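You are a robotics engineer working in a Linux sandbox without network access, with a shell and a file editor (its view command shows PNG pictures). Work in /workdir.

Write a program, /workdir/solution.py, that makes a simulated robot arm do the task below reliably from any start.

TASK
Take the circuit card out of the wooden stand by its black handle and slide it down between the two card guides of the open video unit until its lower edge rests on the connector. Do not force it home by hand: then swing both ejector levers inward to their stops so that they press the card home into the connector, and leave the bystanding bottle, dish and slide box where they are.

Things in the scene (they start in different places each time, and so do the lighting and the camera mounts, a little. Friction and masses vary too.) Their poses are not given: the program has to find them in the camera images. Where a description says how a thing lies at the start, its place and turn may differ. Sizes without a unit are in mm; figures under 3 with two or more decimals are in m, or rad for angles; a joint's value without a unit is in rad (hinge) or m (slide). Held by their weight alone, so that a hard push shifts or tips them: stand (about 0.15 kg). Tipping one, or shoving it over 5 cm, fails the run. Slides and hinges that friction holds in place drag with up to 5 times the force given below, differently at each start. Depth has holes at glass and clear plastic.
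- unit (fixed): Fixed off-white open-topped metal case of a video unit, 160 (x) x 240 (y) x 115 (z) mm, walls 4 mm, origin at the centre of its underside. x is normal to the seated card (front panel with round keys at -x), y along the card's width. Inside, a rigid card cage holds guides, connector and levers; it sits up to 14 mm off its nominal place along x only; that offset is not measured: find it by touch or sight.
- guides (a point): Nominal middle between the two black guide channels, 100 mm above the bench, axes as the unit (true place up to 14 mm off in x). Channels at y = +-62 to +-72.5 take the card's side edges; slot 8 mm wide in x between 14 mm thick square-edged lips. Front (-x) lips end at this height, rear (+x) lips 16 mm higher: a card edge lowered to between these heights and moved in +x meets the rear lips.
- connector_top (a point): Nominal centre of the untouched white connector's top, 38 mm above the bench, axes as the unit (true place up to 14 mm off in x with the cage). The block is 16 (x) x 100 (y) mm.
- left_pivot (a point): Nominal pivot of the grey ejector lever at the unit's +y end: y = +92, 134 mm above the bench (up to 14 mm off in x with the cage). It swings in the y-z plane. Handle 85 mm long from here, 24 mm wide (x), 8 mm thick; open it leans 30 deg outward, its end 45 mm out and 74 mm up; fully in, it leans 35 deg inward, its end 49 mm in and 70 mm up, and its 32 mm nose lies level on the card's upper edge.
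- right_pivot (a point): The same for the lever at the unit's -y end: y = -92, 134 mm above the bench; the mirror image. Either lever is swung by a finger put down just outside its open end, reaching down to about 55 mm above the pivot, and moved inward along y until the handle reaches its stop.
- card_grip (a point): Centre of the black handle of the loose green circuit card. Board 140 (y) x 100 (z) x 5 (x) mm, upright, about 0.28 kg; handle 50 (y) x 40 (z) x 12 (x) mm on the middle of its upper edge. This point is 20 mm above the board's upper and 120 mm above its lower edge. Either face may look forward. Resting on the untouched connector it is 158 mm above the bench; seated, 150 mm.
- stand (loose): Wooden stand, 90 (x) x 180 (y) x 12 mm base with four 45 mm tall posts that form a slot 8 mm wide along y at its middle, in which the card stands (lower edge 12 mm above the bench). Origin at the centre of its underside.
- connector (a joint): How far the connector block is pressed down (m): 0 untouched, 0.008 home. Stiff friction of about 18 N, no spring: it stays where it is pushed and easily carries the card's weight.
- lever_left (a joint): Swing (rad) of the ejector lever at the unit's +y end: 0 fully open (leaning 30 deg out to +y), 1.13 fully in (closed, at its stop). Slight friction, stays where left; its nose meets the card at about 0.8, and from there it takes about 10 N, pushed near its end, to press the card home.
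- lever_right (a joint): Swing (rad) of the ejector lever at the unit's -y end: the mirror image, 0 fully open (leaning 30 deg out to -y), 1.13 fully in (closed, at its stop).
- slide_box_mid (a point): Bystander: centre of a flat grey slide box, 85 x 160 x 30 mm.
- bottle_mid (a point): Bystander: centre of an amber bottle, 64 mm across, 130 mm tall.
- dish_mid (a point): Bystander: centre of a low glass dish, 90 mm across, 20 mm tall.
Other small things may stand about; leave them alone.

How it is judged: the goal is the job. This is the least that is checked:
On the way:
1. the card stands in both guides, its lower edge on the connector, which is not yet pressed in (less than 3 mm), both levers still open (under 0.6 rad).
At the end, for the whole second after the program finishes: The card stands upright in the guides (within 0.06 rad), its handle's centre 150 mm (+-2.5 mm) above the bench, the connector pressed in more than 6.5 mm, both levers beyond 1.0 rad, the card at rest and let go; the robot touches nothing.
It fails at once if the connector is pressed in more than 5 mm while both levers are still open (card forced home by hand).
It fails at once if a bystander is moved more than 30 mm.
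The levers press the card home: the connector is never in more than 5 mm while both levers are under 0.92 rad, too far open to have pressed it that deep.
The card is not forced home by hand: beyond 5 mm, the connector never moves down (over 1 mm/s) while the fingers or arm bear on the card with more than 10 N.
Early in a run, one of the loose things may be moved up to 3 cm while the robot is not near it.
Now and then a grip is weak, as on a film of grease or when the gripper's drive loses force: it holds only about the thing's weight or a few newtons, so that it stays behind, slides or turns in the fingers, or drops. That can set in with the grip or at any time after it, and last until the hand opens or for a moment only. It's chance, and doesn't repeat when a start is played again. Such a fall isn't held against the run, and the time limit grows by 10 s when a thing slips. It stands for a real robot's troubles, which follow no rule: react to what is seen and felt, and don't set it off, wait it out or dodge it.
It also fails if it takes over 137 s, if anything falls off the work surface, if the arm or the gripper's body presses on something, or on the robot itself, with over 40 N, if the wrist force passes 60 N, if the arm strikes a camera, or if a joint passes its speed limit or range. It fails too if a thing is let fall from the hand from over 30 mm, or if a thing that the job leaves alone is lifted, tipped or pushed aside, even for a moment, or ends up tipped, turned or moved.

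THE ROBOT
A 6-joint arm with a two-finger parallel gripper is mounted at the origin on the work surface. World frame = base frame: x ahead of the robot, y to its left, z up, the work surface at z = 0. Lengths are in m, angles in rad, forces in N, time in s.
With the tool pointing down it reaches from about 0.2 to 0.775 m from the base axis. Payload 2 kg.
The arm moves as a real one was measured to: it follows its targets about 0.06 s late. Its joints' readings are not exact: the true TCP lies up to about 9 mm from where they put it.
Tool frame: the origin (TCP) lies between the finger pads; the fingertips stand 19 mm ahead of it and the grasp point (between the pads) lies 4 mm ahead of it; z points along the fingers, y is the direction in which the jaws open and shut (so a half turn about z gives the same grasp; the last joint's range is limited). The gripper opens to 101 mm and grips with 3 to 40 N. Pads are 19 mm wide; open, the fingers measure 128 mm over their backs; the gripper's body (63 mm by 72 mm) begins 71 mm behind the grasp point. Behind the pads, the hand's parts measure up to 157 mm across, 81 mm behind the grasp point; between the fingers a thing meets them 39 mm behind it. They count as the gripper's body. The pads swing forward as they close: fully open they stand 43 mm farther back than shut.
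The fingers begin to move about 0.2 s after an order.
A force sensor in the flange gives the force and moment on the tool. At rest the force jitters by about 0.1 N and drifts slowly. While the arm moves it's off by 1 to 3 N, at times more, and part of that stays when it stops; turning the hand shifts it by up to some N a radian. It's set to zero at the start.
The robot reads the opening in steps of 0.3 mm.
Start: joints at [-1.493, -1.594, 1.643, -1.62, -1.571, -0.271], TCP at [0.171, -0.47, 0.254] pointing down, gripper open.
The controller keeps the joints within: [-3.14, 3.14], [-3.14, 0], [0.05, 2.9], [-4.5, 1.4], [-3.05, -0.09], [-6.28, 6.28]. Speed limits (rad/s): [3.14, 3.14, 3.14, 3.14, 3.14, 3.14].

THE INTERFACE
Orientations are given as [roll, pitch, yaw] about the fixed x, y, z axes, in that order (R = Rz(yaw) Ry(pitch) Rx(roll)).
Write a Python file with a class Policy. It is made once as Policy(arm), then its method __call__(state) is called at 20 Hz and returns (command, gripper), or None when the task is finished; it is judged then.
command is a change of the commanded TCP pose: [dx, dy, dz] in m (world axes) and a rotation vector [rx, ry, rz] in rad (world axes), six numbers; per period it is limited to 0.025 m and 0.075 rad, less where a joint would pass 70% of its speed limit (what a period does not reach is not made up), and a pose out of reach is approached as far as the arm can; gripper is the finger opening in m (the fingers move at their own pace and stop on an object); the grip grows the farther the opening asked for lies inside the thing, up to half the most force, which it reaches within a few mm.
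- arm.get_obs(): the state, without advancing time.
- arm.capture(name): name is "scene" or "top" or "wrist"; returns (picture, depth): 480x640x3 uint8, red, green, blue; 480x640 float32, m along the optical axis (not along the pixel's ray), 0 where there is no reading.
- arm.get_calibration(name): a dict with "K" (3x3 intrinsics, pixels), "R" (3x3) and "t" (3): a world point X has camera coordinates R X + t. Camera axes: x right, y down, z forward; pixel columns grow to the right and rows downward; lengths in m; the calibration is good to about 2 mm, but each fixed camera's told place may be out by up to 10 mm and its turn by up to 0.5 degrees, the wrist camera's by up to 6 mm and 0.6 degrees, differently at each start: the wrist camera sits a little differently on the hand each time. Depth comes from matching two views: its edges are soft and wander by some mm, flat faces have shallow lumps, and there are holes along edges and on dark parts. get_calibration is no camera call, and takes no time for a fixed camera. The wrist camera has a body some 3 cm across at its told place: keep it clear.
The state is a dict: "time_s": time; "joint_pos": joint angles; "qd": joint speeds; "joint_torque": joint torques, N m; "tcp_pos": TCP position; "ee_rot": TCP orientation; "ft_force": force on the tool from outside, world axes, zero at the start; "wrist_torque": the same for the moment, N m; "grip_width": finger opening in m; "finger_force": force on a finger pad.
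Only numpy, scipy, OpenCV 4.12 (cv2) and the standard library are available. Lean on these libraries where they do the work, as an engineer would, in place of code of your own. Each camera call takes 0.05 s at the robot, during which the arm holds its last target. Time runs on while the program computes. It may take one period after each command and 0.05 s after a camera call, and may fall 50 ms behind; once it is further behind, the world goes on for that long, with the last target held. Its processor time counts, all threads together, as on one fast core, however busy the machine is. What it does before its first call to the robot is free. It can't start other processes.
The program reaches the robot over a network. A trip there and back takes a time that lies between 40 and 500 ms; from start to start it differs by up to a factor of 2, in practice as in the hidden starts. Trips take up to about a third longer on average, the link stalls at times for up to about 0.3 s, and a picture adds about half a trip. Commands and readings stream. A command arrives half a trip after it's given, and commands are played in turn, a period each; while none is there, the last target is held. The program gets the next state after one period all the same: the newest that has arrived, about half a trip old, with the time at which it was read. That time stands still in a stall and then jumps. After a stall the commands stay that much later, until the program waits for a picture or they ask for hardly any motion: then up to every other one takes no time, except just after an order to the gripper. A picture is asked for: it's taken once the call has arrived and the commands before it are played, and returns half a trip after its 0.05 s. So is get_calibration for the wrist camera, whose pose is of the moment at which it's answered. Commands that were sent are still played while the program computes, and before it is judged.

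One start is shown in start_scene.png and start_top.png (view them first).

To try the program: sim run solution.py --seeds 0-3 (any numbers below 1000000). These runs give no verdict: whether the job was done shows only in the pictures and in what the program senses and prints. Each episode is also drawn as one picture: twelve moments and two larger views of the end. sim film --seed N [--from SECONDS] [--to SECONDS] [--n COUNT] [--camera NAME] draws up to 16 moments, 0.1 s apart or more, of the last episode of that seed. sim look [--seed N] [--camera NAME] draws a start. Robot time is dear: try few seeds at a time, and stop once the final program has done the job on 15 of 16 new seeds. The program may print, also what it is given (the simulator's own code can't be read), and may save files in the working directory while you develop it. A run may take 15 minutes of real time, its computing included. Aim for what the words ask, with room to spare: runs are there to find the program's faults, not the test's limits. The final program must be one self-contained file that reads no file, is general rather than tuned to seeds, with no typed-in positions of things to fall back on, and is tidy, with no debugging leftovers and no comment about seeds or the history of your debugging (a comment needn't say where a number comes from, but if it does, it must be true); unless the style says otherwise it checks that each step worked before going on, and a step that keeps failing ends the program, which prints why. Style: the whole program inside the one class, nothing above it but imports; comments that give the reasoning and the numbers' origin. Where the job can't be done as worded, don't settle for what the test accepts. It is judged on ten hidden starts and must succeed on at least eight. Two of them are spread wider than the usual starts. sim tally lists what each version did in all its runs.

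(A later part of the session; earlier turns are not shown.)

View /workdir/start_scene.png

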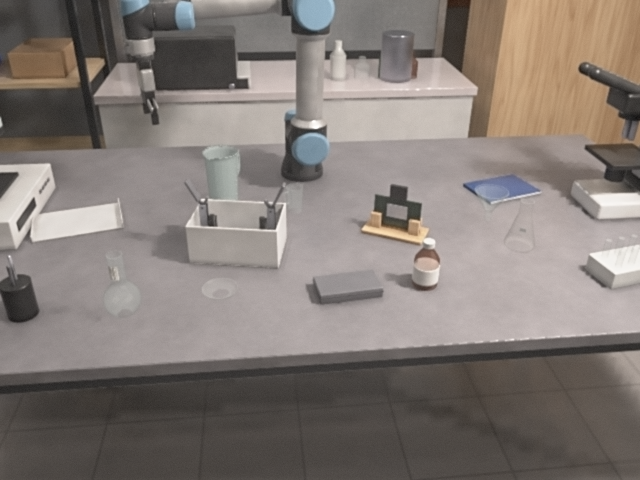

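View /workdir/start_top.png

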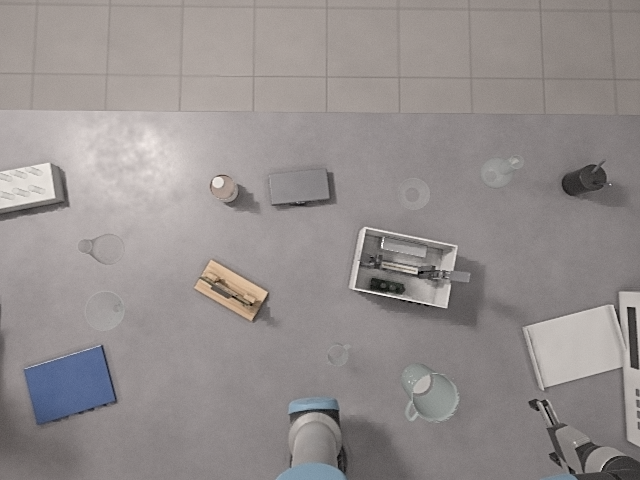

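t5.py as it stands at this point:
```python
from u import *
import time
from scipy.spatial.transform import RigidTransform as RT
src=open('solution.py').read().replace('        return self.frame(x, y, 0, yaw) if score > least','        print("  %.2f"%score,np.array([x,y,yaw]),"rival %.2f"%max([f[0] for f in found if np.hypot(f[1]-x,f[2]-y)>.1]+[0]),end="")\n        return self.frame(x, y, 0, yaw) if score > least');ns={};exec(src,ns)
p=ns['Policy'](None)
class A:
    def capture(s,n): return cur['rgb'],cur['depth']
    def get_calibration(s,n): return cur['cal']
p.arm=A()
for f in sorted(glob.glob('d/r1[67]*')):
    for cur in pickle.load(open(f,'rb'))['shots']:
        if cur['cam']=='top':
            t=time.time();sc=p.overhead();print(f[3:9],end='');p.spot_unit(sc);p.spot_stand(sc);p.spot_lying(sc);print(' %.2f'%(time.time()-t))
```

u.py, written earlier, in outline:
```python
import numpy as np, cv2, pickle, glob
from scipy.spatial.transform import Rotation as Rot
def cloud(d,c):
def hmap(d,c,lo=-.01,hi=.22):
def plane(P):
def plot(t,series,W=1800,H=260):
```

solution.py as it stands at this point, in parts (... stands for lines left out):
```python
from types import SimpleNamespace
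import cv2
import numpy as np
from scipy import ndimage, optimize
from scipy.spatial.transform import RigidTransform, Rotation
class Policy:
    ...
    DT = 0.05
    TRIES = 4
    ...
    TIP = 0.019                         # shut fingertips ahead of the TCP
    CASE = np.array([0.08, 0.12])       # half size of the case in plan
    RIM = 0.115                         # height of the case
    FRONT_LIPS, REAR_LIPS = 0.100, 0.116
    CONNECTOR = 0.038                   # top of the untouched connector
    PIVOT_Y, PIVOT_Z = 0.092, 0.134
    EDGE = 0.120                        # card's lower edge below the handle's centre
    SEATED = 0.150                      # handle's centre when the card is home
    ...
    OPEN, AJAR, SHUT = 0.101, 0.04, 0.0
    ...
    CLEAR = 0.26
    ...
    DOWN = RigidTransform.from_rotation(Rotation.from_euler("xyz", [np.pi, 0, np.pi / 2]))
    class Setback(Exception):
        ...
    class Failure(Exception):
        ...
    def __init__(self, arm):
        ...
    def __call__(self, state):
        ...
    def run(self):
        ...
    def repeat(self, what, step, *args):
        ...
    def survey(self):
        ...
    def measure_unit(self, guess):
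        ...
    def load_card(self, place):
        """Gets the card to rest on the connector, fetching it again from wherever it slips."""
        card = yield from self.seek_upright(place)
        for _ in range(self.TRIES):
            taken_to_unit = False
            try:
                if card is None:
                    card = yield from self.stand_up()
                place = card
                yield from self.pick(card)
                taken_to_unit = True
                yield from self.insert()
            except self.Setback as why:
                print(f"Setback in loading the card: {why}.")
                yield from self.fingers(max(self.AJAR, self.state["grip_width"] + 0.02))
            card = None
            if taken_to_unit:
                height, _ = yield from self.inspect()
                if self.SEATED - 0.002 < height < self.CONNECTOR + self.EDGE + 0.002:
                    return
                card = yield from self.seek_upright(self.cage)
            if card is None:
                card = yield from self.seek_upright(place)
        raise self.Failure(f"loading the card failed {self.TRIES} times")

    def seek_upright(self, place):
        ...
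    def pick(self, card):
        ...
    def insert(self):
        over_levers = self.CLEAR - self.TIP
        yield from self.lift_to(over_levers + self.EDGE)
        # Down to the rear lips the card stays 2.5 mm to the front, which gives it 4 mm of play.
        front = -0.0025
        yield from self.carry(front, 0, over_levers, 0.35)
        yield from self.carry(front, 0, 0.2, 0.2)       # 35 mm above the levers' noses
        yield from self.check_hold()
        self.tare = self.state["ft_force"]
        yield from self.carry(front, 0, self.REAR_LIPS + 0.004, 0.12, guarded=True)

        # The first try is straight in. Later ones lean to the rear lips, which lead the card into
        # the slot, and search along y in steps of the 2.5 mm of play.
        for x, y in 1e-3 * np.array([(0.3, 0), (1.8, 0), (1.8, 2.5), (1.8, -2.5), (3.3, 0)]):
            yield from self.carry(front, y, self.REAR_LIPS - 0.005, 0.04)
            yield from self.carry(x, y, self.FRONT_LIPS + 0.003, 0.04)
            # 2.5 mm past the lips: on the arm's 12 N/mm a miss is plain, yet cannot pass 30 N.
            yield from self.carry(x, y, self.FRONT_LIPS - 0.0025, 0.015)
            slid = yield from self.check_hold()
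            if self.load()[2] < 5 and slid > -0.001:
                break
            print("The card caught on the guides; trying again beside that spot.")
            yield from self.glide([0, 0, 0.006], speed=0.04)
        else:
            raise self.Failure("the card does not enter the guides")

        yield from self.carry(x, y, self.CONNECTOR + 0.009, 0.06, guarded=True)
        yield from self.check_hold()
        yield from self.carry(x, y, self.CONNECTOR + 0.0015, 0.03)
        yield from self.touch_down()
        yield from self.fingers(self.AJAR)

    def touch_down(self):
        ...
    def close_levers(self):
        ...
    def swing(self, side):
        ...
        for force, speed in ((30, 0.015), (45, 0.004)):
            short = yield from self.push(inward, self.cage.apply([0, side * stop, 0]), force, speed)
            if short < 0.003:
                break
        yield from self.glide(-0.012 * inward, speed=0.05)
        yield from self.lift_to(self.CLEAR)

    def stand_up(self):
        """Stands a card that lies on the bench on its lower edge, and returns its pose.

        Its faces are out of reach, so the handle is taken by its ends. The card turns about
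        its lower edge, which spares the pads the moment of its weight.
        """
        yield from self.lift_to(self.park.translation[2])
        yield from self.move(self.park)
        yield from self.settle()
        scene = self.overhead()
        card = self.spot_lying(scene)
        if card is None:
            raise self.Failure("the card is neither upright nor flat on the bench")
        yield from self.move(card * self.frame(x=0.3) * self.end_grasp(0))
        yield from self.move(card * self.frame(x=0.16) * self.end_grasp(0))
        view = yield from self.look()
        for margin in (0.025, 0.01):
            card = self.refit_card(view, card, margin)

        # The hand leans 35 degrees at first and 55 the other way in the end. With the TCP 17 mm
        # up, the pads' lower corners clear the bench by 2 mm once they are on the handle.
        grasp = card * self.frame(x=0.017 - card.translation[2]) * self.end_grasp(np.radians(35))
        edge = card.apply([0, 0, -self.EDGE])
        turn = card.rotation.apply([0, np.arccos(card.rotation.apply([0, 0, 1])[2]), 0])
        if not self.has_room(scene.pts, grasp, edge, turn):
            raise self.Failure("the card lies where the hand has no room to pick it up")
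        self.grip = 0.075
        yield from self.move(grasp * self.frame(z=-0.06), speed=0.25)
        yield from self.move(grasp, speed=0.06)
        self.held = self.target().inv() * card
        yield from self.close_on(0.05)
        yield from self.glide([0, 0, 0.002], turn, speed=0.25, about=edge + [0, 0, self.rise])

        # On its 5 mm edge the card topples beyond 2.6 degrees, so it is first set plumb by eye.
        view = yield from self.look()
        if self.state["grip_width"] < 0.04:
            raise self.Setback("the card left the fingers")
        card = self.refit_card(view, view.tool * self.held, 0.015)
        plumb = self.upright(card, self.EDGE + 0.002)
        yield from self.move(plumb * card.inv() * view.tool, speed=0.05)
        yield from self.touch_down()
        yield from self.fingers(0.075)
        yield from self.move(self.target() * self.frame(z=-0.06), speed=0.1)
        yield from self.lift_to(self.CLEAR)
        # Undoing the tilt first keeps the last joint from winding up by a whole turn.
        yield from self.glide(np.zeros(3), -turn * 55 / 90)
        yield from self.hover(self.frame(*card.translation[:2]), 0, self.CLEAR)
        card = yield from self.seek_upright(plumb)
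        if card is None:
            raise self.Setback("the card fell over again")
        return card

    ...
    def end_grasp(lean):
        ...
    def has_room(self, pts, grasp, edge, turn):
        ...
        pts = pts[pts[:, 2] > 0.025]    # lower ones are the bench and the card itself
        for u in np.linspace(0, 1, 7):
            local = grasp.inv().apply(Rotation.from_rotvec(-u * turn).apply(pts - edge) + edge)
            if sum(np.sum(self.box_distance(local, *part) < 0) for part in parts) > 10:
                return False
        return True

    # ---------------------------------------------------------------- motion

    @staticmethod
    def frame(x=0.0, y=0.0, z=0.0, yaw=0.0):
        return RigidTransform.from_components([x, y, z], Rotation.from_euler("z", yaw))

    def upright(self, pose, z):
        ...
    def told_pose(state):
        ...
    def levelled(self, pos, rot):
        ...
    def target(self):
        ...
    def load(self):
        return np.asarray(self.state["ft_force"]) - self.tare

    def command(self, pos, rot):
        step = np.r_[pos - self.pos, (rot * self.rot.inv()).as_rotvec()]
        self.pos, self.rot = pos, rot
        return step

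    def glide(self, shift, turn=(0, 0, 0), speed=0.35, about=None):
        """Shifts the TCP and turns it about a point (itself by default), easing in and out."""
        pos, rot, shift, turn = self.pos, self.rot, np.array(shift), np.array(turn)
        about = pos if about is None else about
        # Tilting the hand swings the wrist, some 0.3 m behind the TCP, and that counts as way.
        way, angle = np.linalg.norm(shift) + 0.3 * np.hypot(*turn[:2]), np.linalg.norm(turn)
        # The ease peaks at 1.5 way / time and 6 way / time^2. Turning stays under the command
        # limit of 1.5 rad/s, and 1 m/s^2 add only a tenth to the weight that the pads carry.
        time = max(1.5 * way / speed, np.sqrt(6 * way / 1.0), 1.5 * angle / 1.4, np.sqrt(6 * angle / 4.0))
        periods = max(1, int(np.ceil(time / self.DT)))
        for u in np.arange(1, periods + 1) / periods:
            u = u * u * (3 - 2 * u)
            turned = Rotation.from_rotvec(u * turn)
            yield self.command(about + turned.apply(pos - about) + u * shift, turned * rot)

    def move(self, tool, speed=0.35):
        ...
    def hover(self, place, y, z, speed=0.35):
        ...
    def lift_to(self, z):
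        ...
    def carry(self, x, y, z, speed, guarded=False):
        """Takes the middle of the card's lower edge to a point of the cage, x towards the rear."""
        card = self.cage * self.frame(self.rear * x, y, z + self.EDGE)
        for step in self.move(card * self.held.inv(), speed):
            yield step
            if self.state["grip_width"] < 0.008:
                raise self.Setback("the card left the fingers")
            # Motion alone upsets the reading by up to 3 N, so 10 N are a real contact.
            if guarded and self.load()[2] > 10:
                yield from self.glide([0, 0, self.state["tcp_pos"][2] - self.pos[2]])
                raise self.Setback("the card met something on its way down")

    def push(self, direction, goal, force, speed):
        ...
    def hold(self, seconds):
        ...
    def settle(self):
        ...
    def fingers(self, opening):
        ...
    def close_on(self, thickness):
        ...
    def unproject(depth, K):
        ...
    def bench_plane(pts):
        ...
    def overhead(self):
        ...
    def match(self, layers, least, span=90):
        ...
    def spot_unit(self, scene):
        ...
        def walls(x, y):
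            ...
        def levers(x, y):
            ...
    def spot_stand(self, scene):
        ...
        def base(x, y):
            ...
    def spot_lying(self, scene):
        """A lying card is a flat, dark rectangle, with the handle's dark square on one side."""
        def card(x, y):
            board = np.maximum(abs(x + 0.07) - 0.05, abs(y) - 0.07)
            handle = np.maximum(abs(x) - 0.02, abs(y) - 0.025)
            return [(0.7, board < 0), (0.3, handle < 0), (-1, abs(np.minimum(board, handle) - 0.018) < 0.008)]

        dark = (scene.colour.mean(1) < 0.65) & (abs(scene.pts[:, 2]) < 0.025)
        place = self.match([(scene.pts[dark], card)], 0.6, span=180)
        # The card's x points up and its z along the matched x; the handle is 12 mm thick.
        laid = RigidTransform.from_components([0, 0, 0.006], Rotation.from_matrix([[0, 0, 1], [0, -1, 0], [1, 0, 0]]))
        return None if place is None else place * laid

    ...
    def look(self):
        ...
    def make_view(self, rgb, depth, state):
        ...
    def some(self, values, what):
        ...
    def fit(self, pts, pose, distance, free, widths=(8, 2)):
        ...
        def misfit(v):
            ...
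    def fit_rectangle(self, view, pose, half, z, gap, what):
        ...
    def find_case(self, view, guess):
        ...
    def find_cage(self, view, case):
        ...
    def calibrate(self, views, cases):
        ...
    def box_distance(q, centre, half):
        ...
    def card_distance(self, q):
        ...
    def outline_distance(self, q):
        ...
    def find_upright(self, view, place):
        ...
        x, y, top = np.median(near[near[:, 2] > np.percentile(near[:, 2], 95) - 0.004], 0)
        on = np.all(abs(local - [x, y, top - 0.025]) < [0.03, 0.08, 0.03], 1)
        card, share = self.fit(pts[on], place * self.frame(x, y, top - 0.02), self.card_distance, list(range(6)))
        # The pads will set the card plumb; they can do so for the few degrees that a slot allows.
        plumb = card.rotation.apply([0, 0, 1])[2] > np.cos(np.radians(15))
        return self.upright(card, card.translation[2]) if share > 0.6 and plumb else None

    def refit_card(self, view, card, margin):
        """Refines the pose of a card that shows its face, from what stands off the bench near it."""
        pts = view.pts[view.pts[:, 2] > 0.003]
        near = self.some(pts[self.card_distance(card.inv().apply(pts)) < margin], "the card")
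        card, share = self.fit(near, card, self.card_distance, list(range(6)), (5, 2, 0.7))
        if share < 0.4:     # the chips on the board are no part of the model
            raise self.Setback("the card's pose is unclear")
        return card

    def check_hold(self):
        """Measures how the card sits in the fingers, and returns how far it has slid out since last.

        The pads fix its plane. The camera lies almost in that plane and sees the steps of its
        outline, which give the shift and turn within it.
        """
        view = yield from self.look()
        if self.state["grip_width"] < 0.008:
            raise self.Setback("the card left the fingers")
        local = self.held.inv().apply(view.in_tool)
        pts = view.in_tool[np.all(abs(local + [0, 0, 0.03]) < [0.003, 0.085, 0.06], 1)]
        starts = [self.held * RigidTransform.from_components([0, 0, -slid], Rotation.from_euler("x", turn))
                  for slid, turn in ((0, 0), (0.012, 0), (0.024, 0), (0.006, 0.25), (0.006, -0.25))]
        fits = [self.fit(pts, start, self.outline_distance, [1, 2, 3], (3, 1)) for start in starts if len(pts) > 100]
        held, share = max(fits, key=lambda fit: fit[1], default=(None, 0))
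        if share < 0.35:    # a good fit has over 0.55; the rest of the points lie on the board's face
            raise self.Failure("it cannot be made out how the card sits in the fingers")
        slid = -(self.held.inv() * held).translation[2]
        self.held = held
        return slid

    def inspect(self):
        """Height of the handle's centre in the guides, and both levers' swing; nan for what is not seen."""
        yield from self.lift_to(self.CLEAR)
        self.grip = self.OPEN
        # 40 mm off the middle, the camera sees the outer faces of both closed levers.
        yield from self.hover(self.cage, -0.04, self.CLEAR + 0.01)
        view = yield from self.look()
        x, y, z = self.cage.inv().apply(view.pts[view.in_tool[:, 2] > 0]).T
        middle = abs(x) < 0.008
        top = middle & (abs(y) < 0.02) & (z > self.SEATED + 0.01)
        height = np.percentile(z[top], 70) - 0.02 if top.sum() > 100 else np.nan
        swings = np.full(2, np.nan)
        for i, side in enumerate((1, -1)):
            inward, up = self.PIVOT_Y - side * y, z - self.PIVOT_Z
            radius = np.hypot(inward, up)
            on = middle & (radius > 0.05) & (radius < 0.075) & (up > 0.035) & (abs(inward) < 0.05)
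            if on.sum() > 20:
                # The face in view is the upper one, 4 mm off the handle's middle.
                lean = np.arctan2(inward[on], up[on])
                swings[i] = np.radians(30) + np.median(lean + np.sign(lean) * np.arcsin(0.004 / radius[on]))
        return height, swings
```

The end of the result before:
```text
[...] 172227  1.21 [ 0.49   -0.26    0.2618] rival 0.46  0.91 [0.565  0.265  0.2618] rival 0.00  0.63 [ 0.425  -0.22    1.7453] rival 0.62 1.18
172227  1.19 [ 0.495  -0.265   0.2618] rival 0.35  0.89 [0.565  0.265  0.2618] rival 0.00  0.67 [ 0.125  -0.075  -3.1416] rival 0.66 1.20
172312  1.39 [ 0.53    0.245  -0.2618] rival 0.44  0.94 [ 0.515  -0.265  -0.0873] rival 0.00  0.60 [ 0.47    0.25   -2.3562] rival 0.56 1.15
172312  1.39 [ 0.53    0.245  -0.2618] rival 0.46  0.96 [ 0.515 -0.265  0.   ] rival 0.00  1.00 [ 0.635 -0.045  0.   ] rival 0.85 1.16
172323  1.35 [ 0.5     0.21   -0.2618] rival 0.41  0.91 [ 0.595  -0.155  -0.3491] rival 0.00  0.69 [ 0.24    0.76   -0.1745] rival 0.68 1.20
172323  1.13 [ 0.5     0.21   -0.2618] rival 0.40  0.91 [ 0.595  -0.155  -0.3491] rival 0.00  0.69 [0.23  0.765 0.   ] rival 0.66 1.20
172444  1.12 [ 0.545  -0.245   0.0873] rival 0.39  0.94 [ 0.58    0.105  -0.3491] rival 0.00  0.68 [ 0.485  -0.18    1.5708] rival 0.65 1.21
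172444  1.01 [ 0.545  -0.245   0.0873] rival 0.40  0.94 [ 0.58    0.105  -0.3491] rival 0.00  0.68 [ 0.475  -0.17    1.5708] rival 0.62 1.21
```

```bash
cd /workdir; python3 - <<'E'
s=open('solution.py').read()
a=s.index('        """A lying card is a flat');b=s.index("        # The card's x points up")
s=s[:a]+'''        """A lying card is a flat, dark green rectangle, with the handle's dark square on one side."""
        def board(x, y):
            out = np.maximum(abs(x + 0.07) - 0.05, abs(y) - 0.07)
            return [(0.7, out < 0), (-1, (abs(out - 0.018) < 0.008) & (x < -0.02))]

        def handle(x, y):
            return [(0.3, (abs(x) < 0.02) & (abs(y) < 0.025))]

        red, green, blue = scene.colour.T
        dark = (green < 0.7) & (abs(scene.pts[:, 2]) < 0.025)
        greenish = dark & (green > 1.07 * np.maximum(red, blue))
        place = self.match([(scene.pts[greenish], board), (scene.pts[dark], handle)], 0.7, span=180)
'''+s[b:]
open('solution.py','w').write(s)
E
python3 t5.py | cut -c1-6,95-
cat > probe.txt <<'E'

_B2 = Policy
class Policy(_B2):
    def carry(self, x, y, z, speed, guarded=False):
        if abs(z - 0.047) < 1e-6:
            yield from super().carry(0, 0, 0.094, speed)
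            for ax in (0, 1):
              for s in (1, -1):
                yield from super().carry(0, 0, 0.094, 0.02); yield from self.settle(); f0 = self.state['ft_force']; out = []
                for d in np.arange(0.001, 0.0046, 0.0005):
                    p = [0, 0]; p[ax] = s * d
                    yield from super().carry(*p, 0.094, 0.02); yield from self.settle()
                    f = self.cage.rotation.inv().apply(self.state['ft_force'] - f0)[ax]; out.append(round(-s * f, 1))
                    if abs(f) > 4: break
                print('probe', 'xy'[ax], s, np.array(out))
            raise self.Failure('probed')
        yield from super().carry(x, y, z, speed, guarded)
E
cat solution.py trace.txt probe.txt wrap.txt > dev.py; time sim run dev.py --seeds 6,13,14,15 > o.txt; cat o.txt
```

```text
1628849 [ 0.4    -0.325  -1.5708] rival 0.46 1.76
1629290.43 [0.58  0.185 0.   ] rival 0.39 1.66
1681080.30 [0.115  0.72   1.5708] rival 0.00 1.62
1689209 [ 0.31   -0.02    2.3562] rival 0.48 1.60
1689750.39 [ 0.36   -0.305  -1.5708] rival 0.00 1.60
1690937 [0.31   0.415  1.5708] rival 0.47 1.64
1696730.47 [ 0.445 -0.18   0.   ] rival 0.00 1.54
1703600.42 [ 0.41   -0.215   2.9671] rival 0.40 1.68
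1703880.30 [ 0.115  -0.135   1.5708] rival 0.00 1.65
1704190.42 [0.42   0.23   1.5708] rival 0.40 1.60
1722279 [ 0.4    -0.325  -1.5708] rival 0.46 1.71
1722279 [ 0.395  -0.33   -1.5708] rival 0.46 1.88
1723120.43 [ 0.545   0.29   -0.1745] rival 0.00 1.89
1723120 [ 0.64 -0.05  0.  ] rival 0.77 1.85
1723230.41 [ 0.515   0.25   -0.1745] rival 0.00 1.76
1723230.42 [0.53 0.25 0.  ] rival 0.00 1.82
1724440.47 [ 0.45   -0.3    -1.5708] rival 0.47 1.75
1724440.47 [ 0.465  -0.155   1.5708] rival 0.47 1.72
seed 6: ran (51.95 s, 1.06 s of it while the program computed)
  peaks (forces smoothed over 0.04 s; joint_speed as a share of its limit): {'wrist_N': 6.11, 'joint_speed': 0.44}
  printed:
    15.4 upright (array([ 0.5211, -0.1864,  0.1318]), np.float64(0.23)) 0.83
    17.1 upright (array([ 0.5213, -0.1866,  0.1319]), np.float64(0.218)) 0.92
    20.5 hold [ 0.     -2.1657 -0.3587] share 0.76 None
    25.1 hold [-0.     -0.0241  0.121 ] share 0.72 None
    28.5 hold [-0.      0.6233 -0.1008] share 0.68 [ 0.2  0.  -0.3]
    probe x 1 [0.4 0.6 1.  1.8 3.  4.4]
    probe x -1 [0.2 1.  1.6 2.5 3.8 4.8]
    probe y 1 [0.6 0.5 0.9 1.9 2.3 3.1 3.  3. ]
    probe y -1 [-0.1 -0.2 -0.4  0.   1.2  1.7  2.6  2.8]
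    Stopped: probed.
    /workdir/d/r17853181916.pkl end 50.0583 shots [0.8, 6.0, 10.3, 12.1, 15.4, 17.1, 20.5, 25.1, 28.5]
seed 13: ran (50.54 s, 1.07 s of it while the program computed)
  peaks (forces smoothed over 0.04 s; joint_speed as a share of its limit): {'wrist_N': 5.47, 'joint_speed': 0.44}
  printed:
    13.3 upright (array([0.547 , 0.1144, 0.1319]), np.float64(-0.422)) 0.86
    15.0 upright (array([0.5473, 0.1144, 0.132 ]), np.float64(-0.45)) 0.93
    18.5 hold [-0.     -0.8793 -0.3511] share 0.74 None
    22.9 hold [ 0.     -0.3765 -0.0243] share 0.76 None
    26.2 hold [-0.      0.1404  0.0431] share 0.69 [-0.3  0.2  0.4]
    probe x 1 [0.1 0.6 1.  2.2 3.5 4.6]
    probe x -1 [0.2 0.6 1.3 2.7 3.6 4.7]
    probe y 1 [0.9 1.7 2.8 2.6 3.  2.9 2.7 3.1]
    probe y -1 [-0.1  0.1 -0.5  0.4  1.   1.8  1.9  2.2]
    Stopped: probed.
    /workdir/d/r17850593068.pkl end 48.5583 shots [0.9, 4.2, 8.4, 10.3, 13.3, 15.0, 18.5, 22.9, 26.2]
seed 14: ran (45.57 s, 1.07 s of it while the program computed)
  peaks (forces smoothed over 0.04 s; joint_speed as a share of its limit): {'wrist_N': 5.35, 'joint_speed': 0.44}
  printed:
    12.6 upright (array([0.6333, 0.1529, 0.1317]), np.float64(0.266)) 0.85
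    14.0 upright (array([0.6344, 0.1528, 0.1318]), np.float64(0.276)) 0.93
    17.2 hold [-0.     -1.5539 -0.0609] share 0.76 None
    21.8 hold [ 0.     -0.0547 -0.0093] share 0.74 None
    24.9 hold [-0.      0.2893 -0.0449] share 0.70 [ 0.1 -0.3  0.1]
    probe x 1 [0.  0.1 0.8 1.4 2.7 3.7 5.1]
    probe x -1 [0.2 0.9 1.7 2.3 3.5 4.3]
    probe y 1 [0.1 1.4 1.7 2.7 3.1 3.1 3.4 3.2]
    probe y -1 [ 0.2 -0.   0.   0.3  1.3  1.6  2.4  3. ]
    Stopped: probed.
    /workdir/d/r17844213369.pkl end 43.825 shots [0.7, 3.7, 7.8, 9.4, 12.6, 14.0, 17.2, 21.8, 24.9]
seed 15: ran (52.51 s, 1.13 s of it while the program computed)
  peaks (forces smoothed over 0.04 s; joint_speed as a share of its limit): {'wrist_N': 5.69, 'joint_speed': 0.44}
  printed:
    14.7 upright (array([ 0.4402, -0.2709,  0.1316]), np.float64(-0.516)) 0.84
    16.3 upright (array([ 0.4407, -0.2713,  0.1319]), np.float64(-0.499)) 0.92
    19.7 hold [ 0.     -1.6797 -0.371 ] share 0.78 None
    24.1 hold [-0.      0.2051 -0.0732] share 0.77 None
    27.3 hold [-0.      0.2748 -0.0185] share 0.71 [ 0.  -0.3  0.5]
    probe x 1 [0.2 0.  0.6 1.3 2.3 3.1 3.5 4.5]
    probe x -1 [0.5 1.2 1.8 2.2 3.  3.8 4.2]
    probe y 1 [0.3 0.5 0.6 1.  0.6 0.4 0.6 0.3]
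    probe y -1 [0.7 0.6 0.6 1.  0.5 0.8 0.4 0.3]
    Stopped: probed.
    /workdir/d/r17855232823.pkl end 50.5667 shots [0.9, 5.5, 9.9, 11.6, 14.7, 16.3, 19.7, 24.1, 27.3]
seed 6 drawn, picture: /workdir/pics/film_26_6.png
seed 13 drawn, picture: /workdir/pics/film_26_13.png
seed 14 drawn, picture: /workdir/pics/film_26_14.png
seed 15 drawn, picture: /workdir/pics/film_26_15.png
4 run

real	1m30.182s
user	0m0.051s
sys	0m0.016s
```

```bash
cd /workdir; cat > t6.py <<'E'
from u import *
from solution import Policy
from scipy.spatial.transform import RigidTransform as RT
p=Policy(None)
def load(s):
    for k,v in s['attrs'].items():
        if isinstance(v,np.ndarray) and v.shape==(4,4): v=RT.from_matrix(v)
        elif k in('rot','tilt'): v=Rot.from_matrix(v)
        setattr(p,k,v)
    return p.make_view(s['rgb'],s['depth'],s['st'])
if __name__=='__main__':
 for f in sorted(glob.glob('d/r178*')):
    S=pickle.load(open(f,'rb'))['shots'];print(f);H=RT.from_matrix(S[7]['attrs']['held'])
    for i in (6,7,8):
        v=load(S[i]);local=H.inv().apply(v.in_tool);o=[]
        for w,ws in((.003,(3,1)),(.0015,(3,1)),(.0015,(3,1,.4)),(.003,(3,1,.4))):
            pts=v.in_tool[np.all(abs(local+[0,0,.03])<[w,.085,.06],1)]
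            h,sh=p.fit(pts,H,p.outline_distance,[1,2,3],ws);d=H.inv()*h
            o+=['| y0 %.2f yedge %.2f z %.2f sh %.2f'%(d.translation[1]*1e3,d.apply([0,0,-.12])[1]*1e3,d.translation[2]*1e3,sh)]
        print(*o)
E
python3 t6.py
```

```text
d/r17844213369.pkl
| y0 0.01 yedge 0.02 z -0.00 sh 0.76 | y0 0.10 yedge 0.91 z -0.04 sh 0.94 | y0 0.11 yedge 1.04 z -0.05 sh 0.94 | y0 0.10 yedge 0.45 z -0.00 sh 0.76
| y0 -0.04 yedge -0.05 z -0.01 sh 0.74 | y0 0.11 yedge 1.02 z -0.04 sh 0.94 | y0 0.13 yedge 1.12 z -0.04 sh 0.94 | y0 0.01 yedge 0.48 z -0.00 sh 0.74
| y0 0.02 yedge 0.23 z -0.05 sh 0.70 | y0 0.14 yedge 1.09 z -0.08 sh 0.87 | y0 0.11 yedge 0.92 z -0.04 sh 0.88 | y0 0.06 yedge 0.38 z -0.03 sh 0.70
d/r17850593068.pkl
| y0 0.01 yedge -0.08 z -0.01 sh 0.75 | y0 0.10 yedge 0.91 z -0.05 sh 0.96 | y0 0.11 yedge 0.94 z -0.04 sh 0.96 | y0 0.05 yedge 0.28 z 0.03 sh 0.75
| y0 -0.08 yedge -0.38 z -0.02 sh 0.76 | y0 0.00 yedge 0.37 z -0.01 sh 0.95 | y0 -0.00 yedge 0.41 z -0.02 sh 0.95 | y0 -0.02 yedge 0.07 z -0.03 sh 0.76
| y0 0.00 yedge -0.21 z 0.02 sh 0.69 | y0 0.04 yedge 0.55 z -0.04 sh 0.89 | y0 0.00 yedge 0.40 z -0.00 sh 0.89 | y0 -0.01 yedge 0.03 z 0.05 sh 0.68
d/r17853181916.pkl
| y0 -0.02 yedge 0.28 z -0.01 sh 0.76 | y0 0.10 yedge 1.20 z -0.04 sh 0.96 | y0 0.09 yedge 1.27 z -0.04 sh 0.96 | y0 0.02 yedge 0.55 z -0.01 sh 0.76
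| y0 0.12 yedge -0.02 z 0.12 sh 0.72 | y0 0.27 yedge 1.11 z 0.07 sh 0.96 | y0 0.27 yedge 1.08 z 0.09 sh 0.96 | y0 0.20 yedge 0.45 z 0.13 sh 0.72
| y0 0.12 yedge 0.60 z 0.01 sh 0.67 | y0 0.26 yedge 1.40 z -0.01 sh 0.86 | y0 0.21 yedge 1.33 z 0.01 sh 0.86 | y0 0.10 yedge 0.73 z 0.05 sh 0.67
d/r17855232823.pkl
| y0 0.00 yedge 0.10 z -0.02 sh 0.78 | y0 0.13 yedge 0.80 z -0.04 sh 0.91 | y0 0.12 yedge 0.74 z -0.01 sh 0.91 | y0 0.05 yedge 0.37 z 0.01 sh 0.78
| y0 0.07 yedge 0.21 z -0.07 sh 0.77 | y0 0.20 yedge 0.85 z -0.04 sh 0.94 | y0 0.22 yedge 0.85 z -0.03 sh 0.93 | y0 0.14 yedge 0.67 z -0.07 sh 0.78
| y0 -0.00 yedge 0.47 z -0.10 sh 0.73 | y0 0.13 yedge 0.99 z -0.10 sh 0.86 | y0 0.10 yedge 0.82 z -0.06 sh 0.86 | y0 0.01 yedge 0.59 z -0.06 sh 0.73
```

```bash
cd /workdir; python3 - <<'E'
s=open('solution.py').read()
s=s.replace("""        local = self.held.inv().apply(view.in_tool)
        pts = view.in_tool[np.all(abs(local + [0, 0, 0.03]) < [0.003, 0.085, 0.06], 1)]""","""        # A slice 3 mm thick leaves out the board's face, whose points would pull the outline in.
        local = self.held.inv().apply(view.in_tool)
        pts = view.in_tool[np.all(abs(local + [0, 0, 0.03]) < [0.0015, 0.085, 0.06], 1)]""")
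s=s.replace("        if share < 0.35:    # a good fit has over 0.55; the rest of the points lie on the board's face\n","        if share < 0.5:\n")
open('solution.py','w').write(s)
E
cat > drop.txt <<'E'

_B2 = Policy
class Policy(_B2):
    def insert(self):
        first = not hasattr(self, '_dropped'); self._dropped = 1; p0 = self.pos.copy(); n = 0
        for c in super().insert():
            if first and n == 0 and COND: self.grip = 0.016; n = 1
            elif n: 
                n += 1
                if n == 10: self.grip = 0
            yield c
E
sed -i 's/COND/np.hypot(*(self.pos-p0)[:2]) > 0.09/' drop.txt
cat solution.py trace.txt drop.txt wrap.txt > dev.py; time sim run dev.py --seeds 1,4,8,10 > o.txt; cat o.txt
```

```text
seed 1: stopped at 108.56 s: the arm or the gripper's body pressed on something with over 40 N (arm upper on lever_left_c3) (108.56 s, 2.28 s of it while the program computed)
  peaks (forces smoothed over 0.04 s; joint_speed as a share of its limit): {'wrist_N': 22.84, 'joint_speed': 0.7}
  printed:
    12.8 upright (array([0.5769, 0.2527, 0.1319]), np.float64(0.26)) 0.84
    14.3 upright (array([0.5777, 0.2522, 0.1317]), np.float64(0.26)) 0.92
    17.4 hold [-0.     -0.4651 -0.0729] share 0.91 None
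    Setback in loading the card: the card left the fingers.
    22.9 inspect nan [   nan 0.0226]
    24.2 upright False 0.91
    27.4 upright False 0.91
    37.4 refit [0.4403 0.0809 0.0065] [-0.9987  0.0485 -0.0139] [ 0.0485  0.9988 -0.0043] 0.68
    37.4 refit [0.4399 0.0792 0.006 ] [-0.9961  0.0868 -0.0178] [0.0868 0.9962 0.0009] 0.72
    45.4 refit [0.5589 0.0668 0.1249] [-0.0002 -0.0138  0.9999] [0.0766 0.997  0.0138] 0.73
    50.0 touch 0.0035 [ 0.6 -0.7  5.2]
    56.7 upright False 0.73
    Setback in loading the card: the card fell over again.
    60.2 upright False 0.73
    70.7 refit [0.6795 0.0579 0.006 ] [ 0.994  -0.1077 -0.0173] [-0.1078 -0.9942 -0.0007] 0.68
    70.7 refit [0.6804 0.0591 0.0064] [ 0.9962 -0.0855 -0.0157] [-0.0854 -0.9963  0.0045] 0.69
    78.6 refit [0.548  0.0706 0.1295] [ 0.0018 -0.0246  0.9997] [-0.0929 -0.9954 -0.0244] 0.65
    86.8 touch 0.0040 [0.4 0.  1.1]
    95.0 upright False 0.65
    Setback in loading the card: the card fell over again.
    99.0 upright False 0.65
seed 4: stopped at 98.89 s: the arm or the gripper's body pressed on something with over 40 N (98.89 s, 1.91 s of it while the program computed)
  peaks (forces smoothed over 0.04 s; joint_speed as a share of its limit): {'wrist_N': 43.48, 'joint_speed': 0.67}
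  printed:
    15.7 upright (array([ 0.5247, -0.2688,  0.1319]), np.float64(-0.045)) 0.86
    17.4 upright (array([ 0.5259, -0.2692,  0.132 ]), np.float64(-0.021)) 0.90
    20.9 hold [ -0.      -1.3268 -20.0242] share 0.87 None
    Setback in loading the card: the card slid 20 mm in the fingers as it was lifted.
    23.6 upright (array([ 0.5257, -0.2688,  0.1317]), np.float64(-0.045)) 0.84
    25.2 upright (array([ 0.5258, -0.2691,  0.1319]), np.float64(-0.047)) 0.91
    28.7 hold [ 0.     -1.2594 -0.2334] share 0.95 None
    Setback in loading the card: the card left the fingers.
    34.5 inspect nan [   nan 0.0449]
    36.0 upright False 0.95
    39.2 upright False 0.95
    47.3 refit [ 0.4279 -0.0807  0.006 ] [-0.9978 -0.0639 -0.0181] [-0.0639  0.998  -0.0008] 0.71
    47.3 refit [ 0.4279 -0.0803  0.006 ] [-0.9979 -0.0628 -0.0181] [-0.0628  0.998  -0.001 ] 0.72
    55.6 refit [ 0.5474 -0.0752  0.1253] [0.0109 0.0002 0.9999] [-0.0808  0.9967  0.0007] 0.71
    62.0 touch 0.0040 [-0.  -0.1  6.4]
    69.0 upright False 0.71
    Setback in loading the card: the card fell over again.
    73.0 upright False 0.71
    81.8 refit [ 0.6691 -0.0649  0.0065] [ 0.9972  0.074  -0.0143] [ 0.0741 -0.9972  0.0071] 0.68
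    81.8 refit [ 0.6689 -0.0638  0.0062] [ 0.9965  0.0821 -0.0176] [ 0.0823 -0.9965  0.0124] 0.67
    90.0 refit [ 0.5457 -0.07    0.1268] [-0.0492 -0.0177  0.9986] [ 0.0688 -0.9975 -0.0143] 0.65
    94.8 touch 0.0005 [ 0.2 -0.9  2.5]
seed 8: ran (43.43 s, 0.96 s of it while the program computed)
  peaks (forces smoothed over 0.04 s; joint_speed as a share of its limit): {'wrist_N': 4.05, 'joint_speed': 0.44}
  printed:
    16.2 upright (array([ 0.5134, -0.16  ,  0.1318]), np.float64(0.265)) 0.85
    17.8 upright (array([ 0.5139, -0.1607,  0.1318]), np.float64(0.262)) 0.92
    21.4 hold [-0.     -1.0393 -0.1454] share 0.96 None
    Setback in loading the card: the card left the fingers.
    27.4 inspect nan [   nan 0.0724]
    28.9 upright False 0.96
    32.2 upright False 0.96
    41.8 refit [0.493  0.1321 0.006 ] [ 0.0039  0.9998 -0.0194] [ 1.     -0.0038  0.0062] 0.70
    41.8 refit [0.4931 0.1318 0.0064] [ 0.0096  0.9998 -0.0154] [ 1.     -0.0095  0.0025] 0.71
    Stopped: the card lies where the hand has no room to pick it up.
    /workdir/d/r17989547467.pkl end 41.1 shots [1.1, 6.5, 10.9, 12.6, 16.2, 17.8, 21.4, 27.4, 28.9, 32.2, 36.3, 41.8]
seed 10: stopped at 43.28 s: the arm or the gripper's body pressed on something with over 40 N (gripper body on unit_c1) (43.28 s, 1.02 s of it while the program computed)
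  peaks (forces smoothed over 0.04 s; joint_speed as a share of its limit): {'wrist_N': 43.21, 'joint_speed': 0.66}
  printed:
    15.4 upright (array([ 0.4419, -0.3152,  0.1314]), np.float64(-0.159)) 0.85
    17.2 upright (array([ 0.4417, -0.3157,  0.1318]), np.float64(-0.198)) 0.94
    20.8 hold [ 0.     -0.7429 -0.463 ] share 0.94 None
    Setback in loading the card: the card left the fingers.
    26.9 inspect nan [   nan 0.0402]
    28.5 upright False 0.94
    31.5 upright False 0.94
    40.0 refit [ 0.3575 -0.0129  0.0056] [-0.657   0.7535 -0.0221] [ 0.7537  0.6572 -0.0029] 0.72
    40.0 refit [ 0.3569 -0.0129  0.0053] [-0.6553  0.755  -0.0237] [ 0.7552  0.6555 -0.0011] 0.74
seed 1 drawn, picture: /workdir/pics/film_30_1.png
seed 4 drawn, picture: /workdir/pics/film_30_4.png
seed 8 drawn, picture: /workdir/pics/film_30_8.png
seed 10 drawn, picture: /workdir/pics/film_30_10.png
4 run

real	5m13.013s
user	0m0.077s
sys	0m0.024s
```

```bash
cd /workdir; sim film --seed 1 --from 39 --to 54 --n 16 --camera scene; sim film --seed 1 --from 45 --to 53 --n 12 --camera wrist
```

```text
picture: /workdir/pics/part_0_1.png
picture: /workdir/pics/part_1_1.png
```

View /workdir/pics/part_0_1.png

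View /workdir/pics/part_1_1.png

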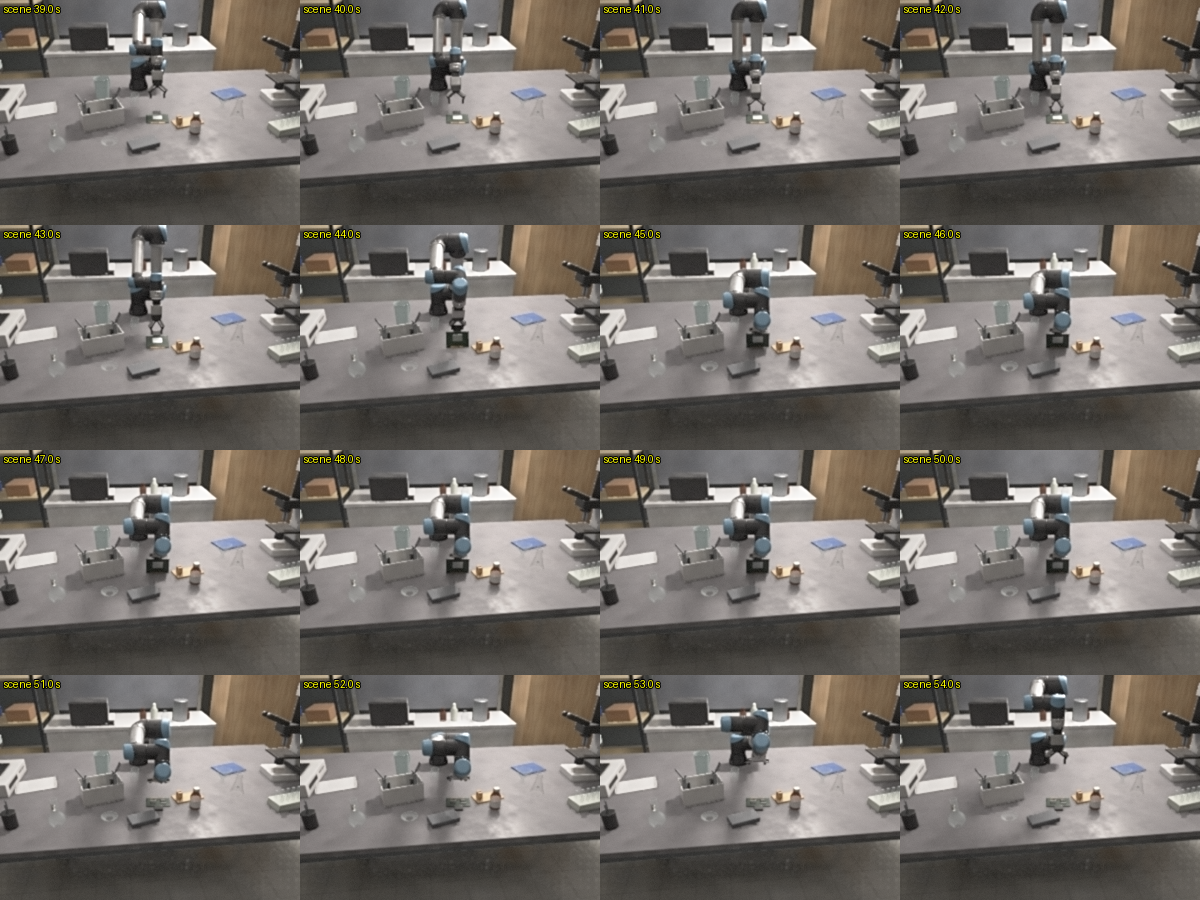

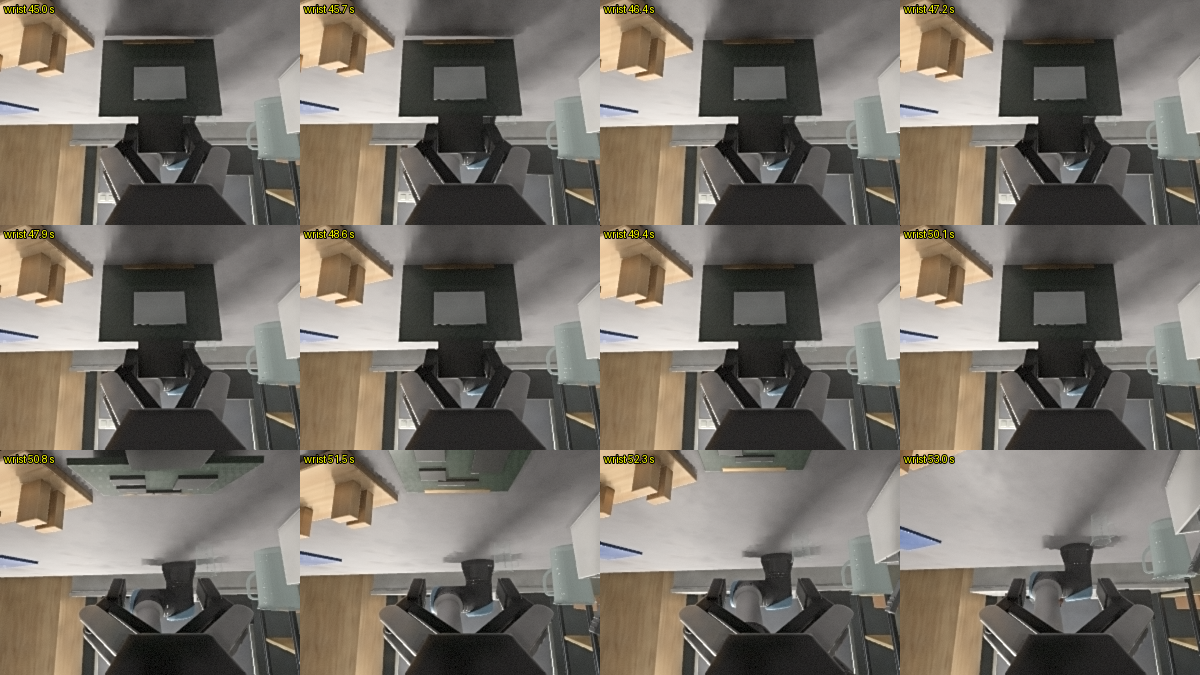

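```bash
cd /workdir; python3 - <<'E'
s=open('solution.py').read()
def rep(a,b):
    global s
    assert s.count(a)==1,a
    s=s.replace(a,b)
rep('''                if card is None:
                    card = yield from self.stand_up()
                place = card
                yield from self.pick(card)
''','''                yield from (self.pick_lying() if card is None else self.pick(card))
''')
rep('''                yield from self.fingers(max(self.AJAR, self.state["grip_width"] + 0.02))
            card = None
''','''            yield from self.fingers(max(self.AJAR, self.state["grip_width"] + 0.02))
            card = None
''')
rep('''        yield from self.touch_down()
        yield from self.fingers(self.AJAR)
''','''        yield from self.touch_down()
''')
a=s.index('    def stand_up(self):');b=s.index('    # ---------------------------------------------------------------- motion')
s=s[:a]+s[b:]
rep('''    def insert(self):''','''    def pick_lying(self):
        """Picks up a card that has fallen flat on the bench, and leaves it hanging upright.

        Its faces are out of reach, so the handle is taken by its ends, and lightly: it then
        turns between the pads as the hand, still pointing down, raises it about its lower edge.
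        """
        yield from self.lift_to(self.park.translation[2])
        yield from self.move(self.park)
        yield from self.settle()
        scene = self.overhead()
        card = self.spot_lying(scene)
        if card is None:
            raise self.Failure("the card is neither upright nor flat on the bench")
        yield from self.hover(self.upright(card, 0), 0, self.CLEAR)
        view = yield from self.look()
        card = self.find_lying(view, card)

        # Across the 50 mm handle the fingertips stand 8 mm farther back than shut; they are to
        # end 2 mm above the bench. The jaws' axis is the card's y.
        across = self.upright(card, 0)
        across = self.upright(across * self.frame(yaw=np.pi / 2), self.TIP - 0.008 + 0.002)
        edge = card.apply([-0.0025, 0, -self.EDGE])
        turn = card.rotation.apply([0, np.arccos(card.rotation.apply([0, 0, 1])[2]), 0])
        # The arc ends 3 mm low, which keeps the edge pressed on the bench so that it stays put.
        ease = np.linspace(0, 1, 50)
        arc = [Rotation.from_rotvec(u * turn).apply(card.translation - edge) + edge - card.translation - [0, 0, 0.003 * u]
               for u in ease * ease * (3 - 2 * ease)]
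        if not self.has_room(np.vstack([scene.pts, view.pts[view.in_tool[:, 2] > 0.05][::4]]), across * self.DOWN, arc[::7]):
            raise self.Failure("the card lies where the hand has no room to pick it up")
        self.grip = 0.07
        yield from self.hover(across, 0, self.CLEAR)
        yield from self.hover(across, 0, 0.02, speed=0.25)
        yield from self.hover(across, 0, 0, speed=0.05)
        yield from self.close_on(0.05)
        self.grip = self.state["grip_width"] - 0.0007
        yield from self.hold(0.5)
        start = self.pos
        for shift in arc:
            yield self.command(start + shift, self.rot)
        self.grip = self.SHUT
        yield from self.hold(0.5)
        self.held = self.target().inv() * self.upright(card, self.EDGE)
        self.held = RigidTransform.from_components([0, 0, 0.004], self.held.rotation)
        yield from self.glide([0, 0, 0.01], speed=0.06)
        yield from self.check_hold()
        if abs(self.held.rotation.apply([0, 0, 1])[2]) < np.cos(np.radians(20)):
            raise self.Setback("the card did not turn upright in the fingers")

    def has_room(self, pts, tool, shifts):
        """Whether the hand, and all above it, misses the points at each shift from this pose."""
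        # Fingers and their links, body, and camera, as boxes with about 10 mm to spare.
        parts = [([0, 0, -0.2], [0.02, 0.06, 0.215]), ([0, 0, -0.24], [0.04, 0.08, 0.2]),
                 (self.eye.translation - [0, 0, 0.1], [0.035, 0.035, 0.135])]
        pts = tool.inv().apply(pts[pts[:, 2] > 0.022])      # lower ones are the bench and the card
        return all(np.sum(self.box_distance(pts - tool.rotation.inv().apply(shift), *part) < 0) < 10
                   for shift in shifts for part in parts)

    def insert(self):''')
rep('''        card = self.cage * self.frame(self.rear * x, y, z + self.EDGE)
        for step in self.move(card * self.held.inv(), speed):
''','''        # Either face may look forward: take the one that needs less turning.
        tools = [self.cage * self.frame(self.rear * x, y, z + self.EDGE, yaw) * self.held.inv() for yaw in (0, np.pi)]
        for step in self.move(min(tools, key=lambda tool: (tool.rotation * self.rot.inv()).magnitude()), speed):
''')
a=s.index('    def glide(');b=s.index('    def move(')
s=s[:a]+'''    def glide(self, shift, turn=(0, 0, 0), speed=0.35):
        """Shifts and turns the TCP, easing in and out."""
        pos, rot, shift, turn = self.pos, self.rot, np.array(shift), np.array(turn)
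        way, angle = np.linalg.norm(shift), np.linalg.norm(turn)
        # The ease peaks at 1.5 way / time and 6 way / time^2. Turning stays under the command
        # limit of 1.5 rad/s, and 1 m/s^2 adds only a tenth to the weight that the pads carry.
        time = max(1.5 * way / speed, np.sqrt(6 * way / 1.0), 1.5 * angle / 1.4, np.sqrt(6 * angle / 4.0))
        for u in self.ease(time):
            yield self.command(pos + u * shift, Rotation.from_rotvec(u * turn) * rot)

    def ease(self, seconds):
        """Shares of a motion, one per period, that start and end at rest."""
        periods = max(1, int(np.ceil(seconds / self.DT)))
        u = np.arange(1, periods + 1) / periods
        return u * u * (3 - 2 * u)

'''+s[b:]
rep('''        ease = np.linspace(0, 1, 50)
''','')
rep('ease * ease * (3 - 2 * ease)]','self.ease(2.5)]')
a=s.index('    def refit_card(');b=s.index('    def inspect(')
s=s[:a]+'''    def find_lying(self, view, card):
        """Refines a lying card's pose on what stands off the bench ever closer around it."""
        pts = view.pts[view.pts[:, 2] > 0.003]
        for margin in (0.025, 0.01):
            near = self.some(pts[self.card_distance(card.inv().apply(pts)) < margin], "the card")
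            card, share = self.fit(near, card, self.card_distance, list(range(6)), (5, 2, 0.7))
        if share < 0.5:     # not more, as the chips on the board are no part of the model
            raise self.Setback("the lying card's pose is unclear")
        return card

    def check_hold(self):
        """Measures how the card sits in the fingers, and returns how far it has slid out since last.

        The pads leave it two shifts and a turn about the jaws' axis. These show in its outline
        as seen along that axis, and the camera sees the steps of that outline from above.
        """
        view = yield from self.look()
        if self.state["grip_width"] < 0.008:
            raise self.Setback("the card left the fingers")
        x, y, z = self.held.inv().apply(view.in_tool).T
        if self.state["grip_width"] < 0.03:
            # Held by its faces. A 3 mm slice leaves out the face, which would pull the outline in.
            seen = (abs(x) < 0.0015) & (abs(y) < 0.085) & (abs(z + 0.03) < 0.06)
            distance, free, axis = self.outline_distance, [1, 2, 3], "x"
        else:
            # Held by its ends: the handle's middle, and the bare strips between chips and guides.
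            handle = (abs(y) < 0.018) & (abs(z) < 0.028)
            strips = (abs(abs(y) - 0.054) < 0.006) & (abs(z + 0.06) < 0.045)
            seen = (abs(x) < 0.04) & (handle | strips)
            distance, free, axis = self.card_distance, [0, 2, 4], "y"
        starts = [self.held * RigidTransform.from_components([0, 0, -slid], Rotation.from_euler(axis, turn))
                  for slid, turn in ((0, 0), (0.012, 0), (0.024, 0), (0.006, 0.25), (0.006, -0.25))]
        fits = [self.fit(view.in_tool[seen], start, distance, free, (3, 1)) for start in starts if seen.sum() > 100]
        held, share = max(fits, key=lambda fit: fit[1], default=(None, 0))
        if share < 0.5:
            raise self.Failure("it cannot be made out how the card sits in the fingers")
        slid = -(self.held.inv() * held).translation[2]
        self.held = held
        return slid

'''+s[b:]
open('solution.py','w').write(s)
t=open('trace.txt').read().replace('refit_card','find_lying').replace("'share %.2f'","self.held.translation*1000, np.degrees(np.arccos(abs(self.held.rotation.apply([0,0,1])[2]))).round(1), 'share %.2f'")
open('trace.txt','w').write(t)
E
cat solution.py trace.txt drop.txt wrap.txt > dev.py; time sim run dev.py --seeds 1,8,10 > o.txt; cat o.txt
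```

```text
seed 1: ran (94.86 s, 2.39 s of it while the program computed)
  peaks (forces smoothed over 0.04 s; joint_speed as a share of its limit): {'wrist_N': 27.15, 'joint_speed': 0.44}
  printed:
    12.8 upright (array([0.5763, 0.2524, 0.1318]), np.float64(0.224)) 0.84
    14.1 upright (array([0.5774, 0.252 , 0.1318]), np.float64(0.229)) 0.92
    17.3 hold [-0.     -0.1509 -0.2636] [0.8231 0.     3.2676] 0.5 share 0.95 None
    Setback in loading the card: the card left the fingers.
    22.8 inspect nan [   nan 0.0209]
    24.0 upright False 0.95
    27.1 upright False 0.95
    36.0 refit [0.4434 0.0476 0.0062] [-0.8759 -0.4822 -0.0172] [-0.482   0.876  -0.0149] 0.71
    Setback in loading the card: the card left the fingers.
    49.2 upright False 0.71
    58.1 refit [0.4441 0.0473 0.0057] [-0.8754 -0.4828 -0.0225] [-0.4829  0.8757 -0.0003] 0.71
    Setback in loading the card: the card left the fingers.
    71.2 upright False 0.71
    80.1 refit [0.4429 0.0482 0.0059] [-0.8809 -0.4727 -0.0216] [-0.4727  0.8812 -0.0057] 0.73
    Setback in loading the card: the card left the fingers.
    93.2 upright False 0.73
    Stopped: loading the card failed 4 times.
    /workdir/d/r18653819980.pkl end 92.7583 shots [0.6, 3.8, 7.9, 9.4, 12.8, 14.1, 17.3, 22.8, 24.0, 27.1, 32.4, 36.0, 45.3, 49.2, 54.6, 58.1, 67.4, 71.2, 76.5, 80.1, 89.4, 93.2]
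seed 8: ran (101.61 s, 2.43 s of it while the program computed)
  peaks (forces smoothed over 0.04 s; joint_speed as a share of its limit): {'wrist_N': 27.3, 'joint_speed': 0.5}
  printed:
    16.1 upright (array([ 0.5135, -0.1601,  0.1318]), np.float64(0.258)) 0.83
    17.9 upright (array([ 0.5136, -0.1607,  0.1319]), np.float64(0.237)) 0.91
    21.7 hold [ 0.     -0.9062 -0.3652] [-0.3323  0.      3.3666] 0.3 share 0.94 None
    Setback in loading the card: the card left the fingers.
    27.6 inspect nan [   nan 0.0708]
    29.0 upright False 0.94
    32.3 upright False 0.94
    40.5 refit [0.5852 0.0075 0.007 ] [0.9999 0.0049 0.0091] [ 0.0045 -0.9992  0.0399] 0.69
    50.0 hold [-119.298     0.      110.0908] [ 0.5812 -0.      8.5258] 87.4 share 0.98 None
    Setback in loading the card: the card did not turn upright in the fingers.
    55.1 upright False 0.82
    63.2 refit [0.4579 0.0186 0.0062] [ 0.9953  0.0953 -0.0163] [ 0.0954 -0.9954  0.0019] 0.71
    Setback in loading the card: the card left the fingers.
    77.4 upright False 0.71
    85.4 refit [0.4568 0.0195 0.0066] [ 0.9942  0.1068 -0.0148] [ 0.1067 -0.9943 -0.0089] 0.70
    Setback in loading the card: the card left the fingers.
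    100.0 upright False 0.70
    Stopped: loading the card failed 4 times.
    /workdir/d/r18666466210.pkl end 99.2167 shots [1.1, 6.5, 10.9, 12.6, 16.1, 17.9, 21.7, 27.6, 29.0, 32.3, 36.4, 40.5, 50.0, 55.1, 59.3, 63.2, 72.8, 77.4, 81.7, 85.4, 95.3, 100.0]
seed 10: ran (96.05 s, 2.24 s of it while the program computed)
  peaks (forces smoothed over 0.04 s; joint_speed as a share of its limit): {'wrist_N': 30.97, 'joint_speed': 0.45}
  printed:
    15.4 upright (array([ 0.442 , -0.3153,  0.1315]), np.float64(-0.158)) 0.88
    17.1 upright (array([ 0.442 , -0.316 ,  0.1317]), np.float64(-0.162)) 0.93
    20.7 hold [-0.     -0.9042 -0.3085] [-0.0884 -0.      3.3112] 0.4 share 0.94 None
    Setback in loading the card: the card left the fingers.
    26.8 inspect nan [   nan 0.0407]
    28.3 upright False 0.94
    31.4 upright False 0.94
    38.2 refit [ 0.3556 -0.117   0.0068] [-0.9696  0.2446 -0.0055] [ 0.2446  0.9692 -0.0296] 0.71
    Setback in loading the card: the card left the fingers.
    52.6 upright False 0.71
    59.3 refit [ 0.3563 -0.1171  0.0062] [-0.9704  0.2409 -0.0152] [ 0.2411  0.9704 -0.0136] 0.71
    Setback in loading the card: the card left the fingers.
    73.6 upright False 0.71
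    80.2 refit [ 0.3559 -0.117   0.0061] [-0.9698  0.2435 -0.0165] [ 0.2436  0.9699 -0.0018] 0.73
    Setback in loading the card: the card left the fingers.
    94.5 upright False 0.73
    Stopped: loading the card failed 4 times.
    /workdir/d/r18653380423.pkl end 93.7417 shots [0.9, 5.9, 10.2, 12.1, 15.4, 17.1, 20.7, 26.8, 28.3, 31.4, 35.0, 38.2, 48.0, 52.6, 56.1, 59.3, 69.0, 73.6, 77.1, 80.2, 89.8, 94.5]
seed 1 drawn, picture: /workdir/pics/film_33_1.png
seed 8 drawn, picture: /workdir/pics/film_33_8.png
seed 10 drawn, picture: /workdir/pics/film_33_10.png
3 run

real	5m28.467s
user	0m0.099s
sys	0m0.009s
```

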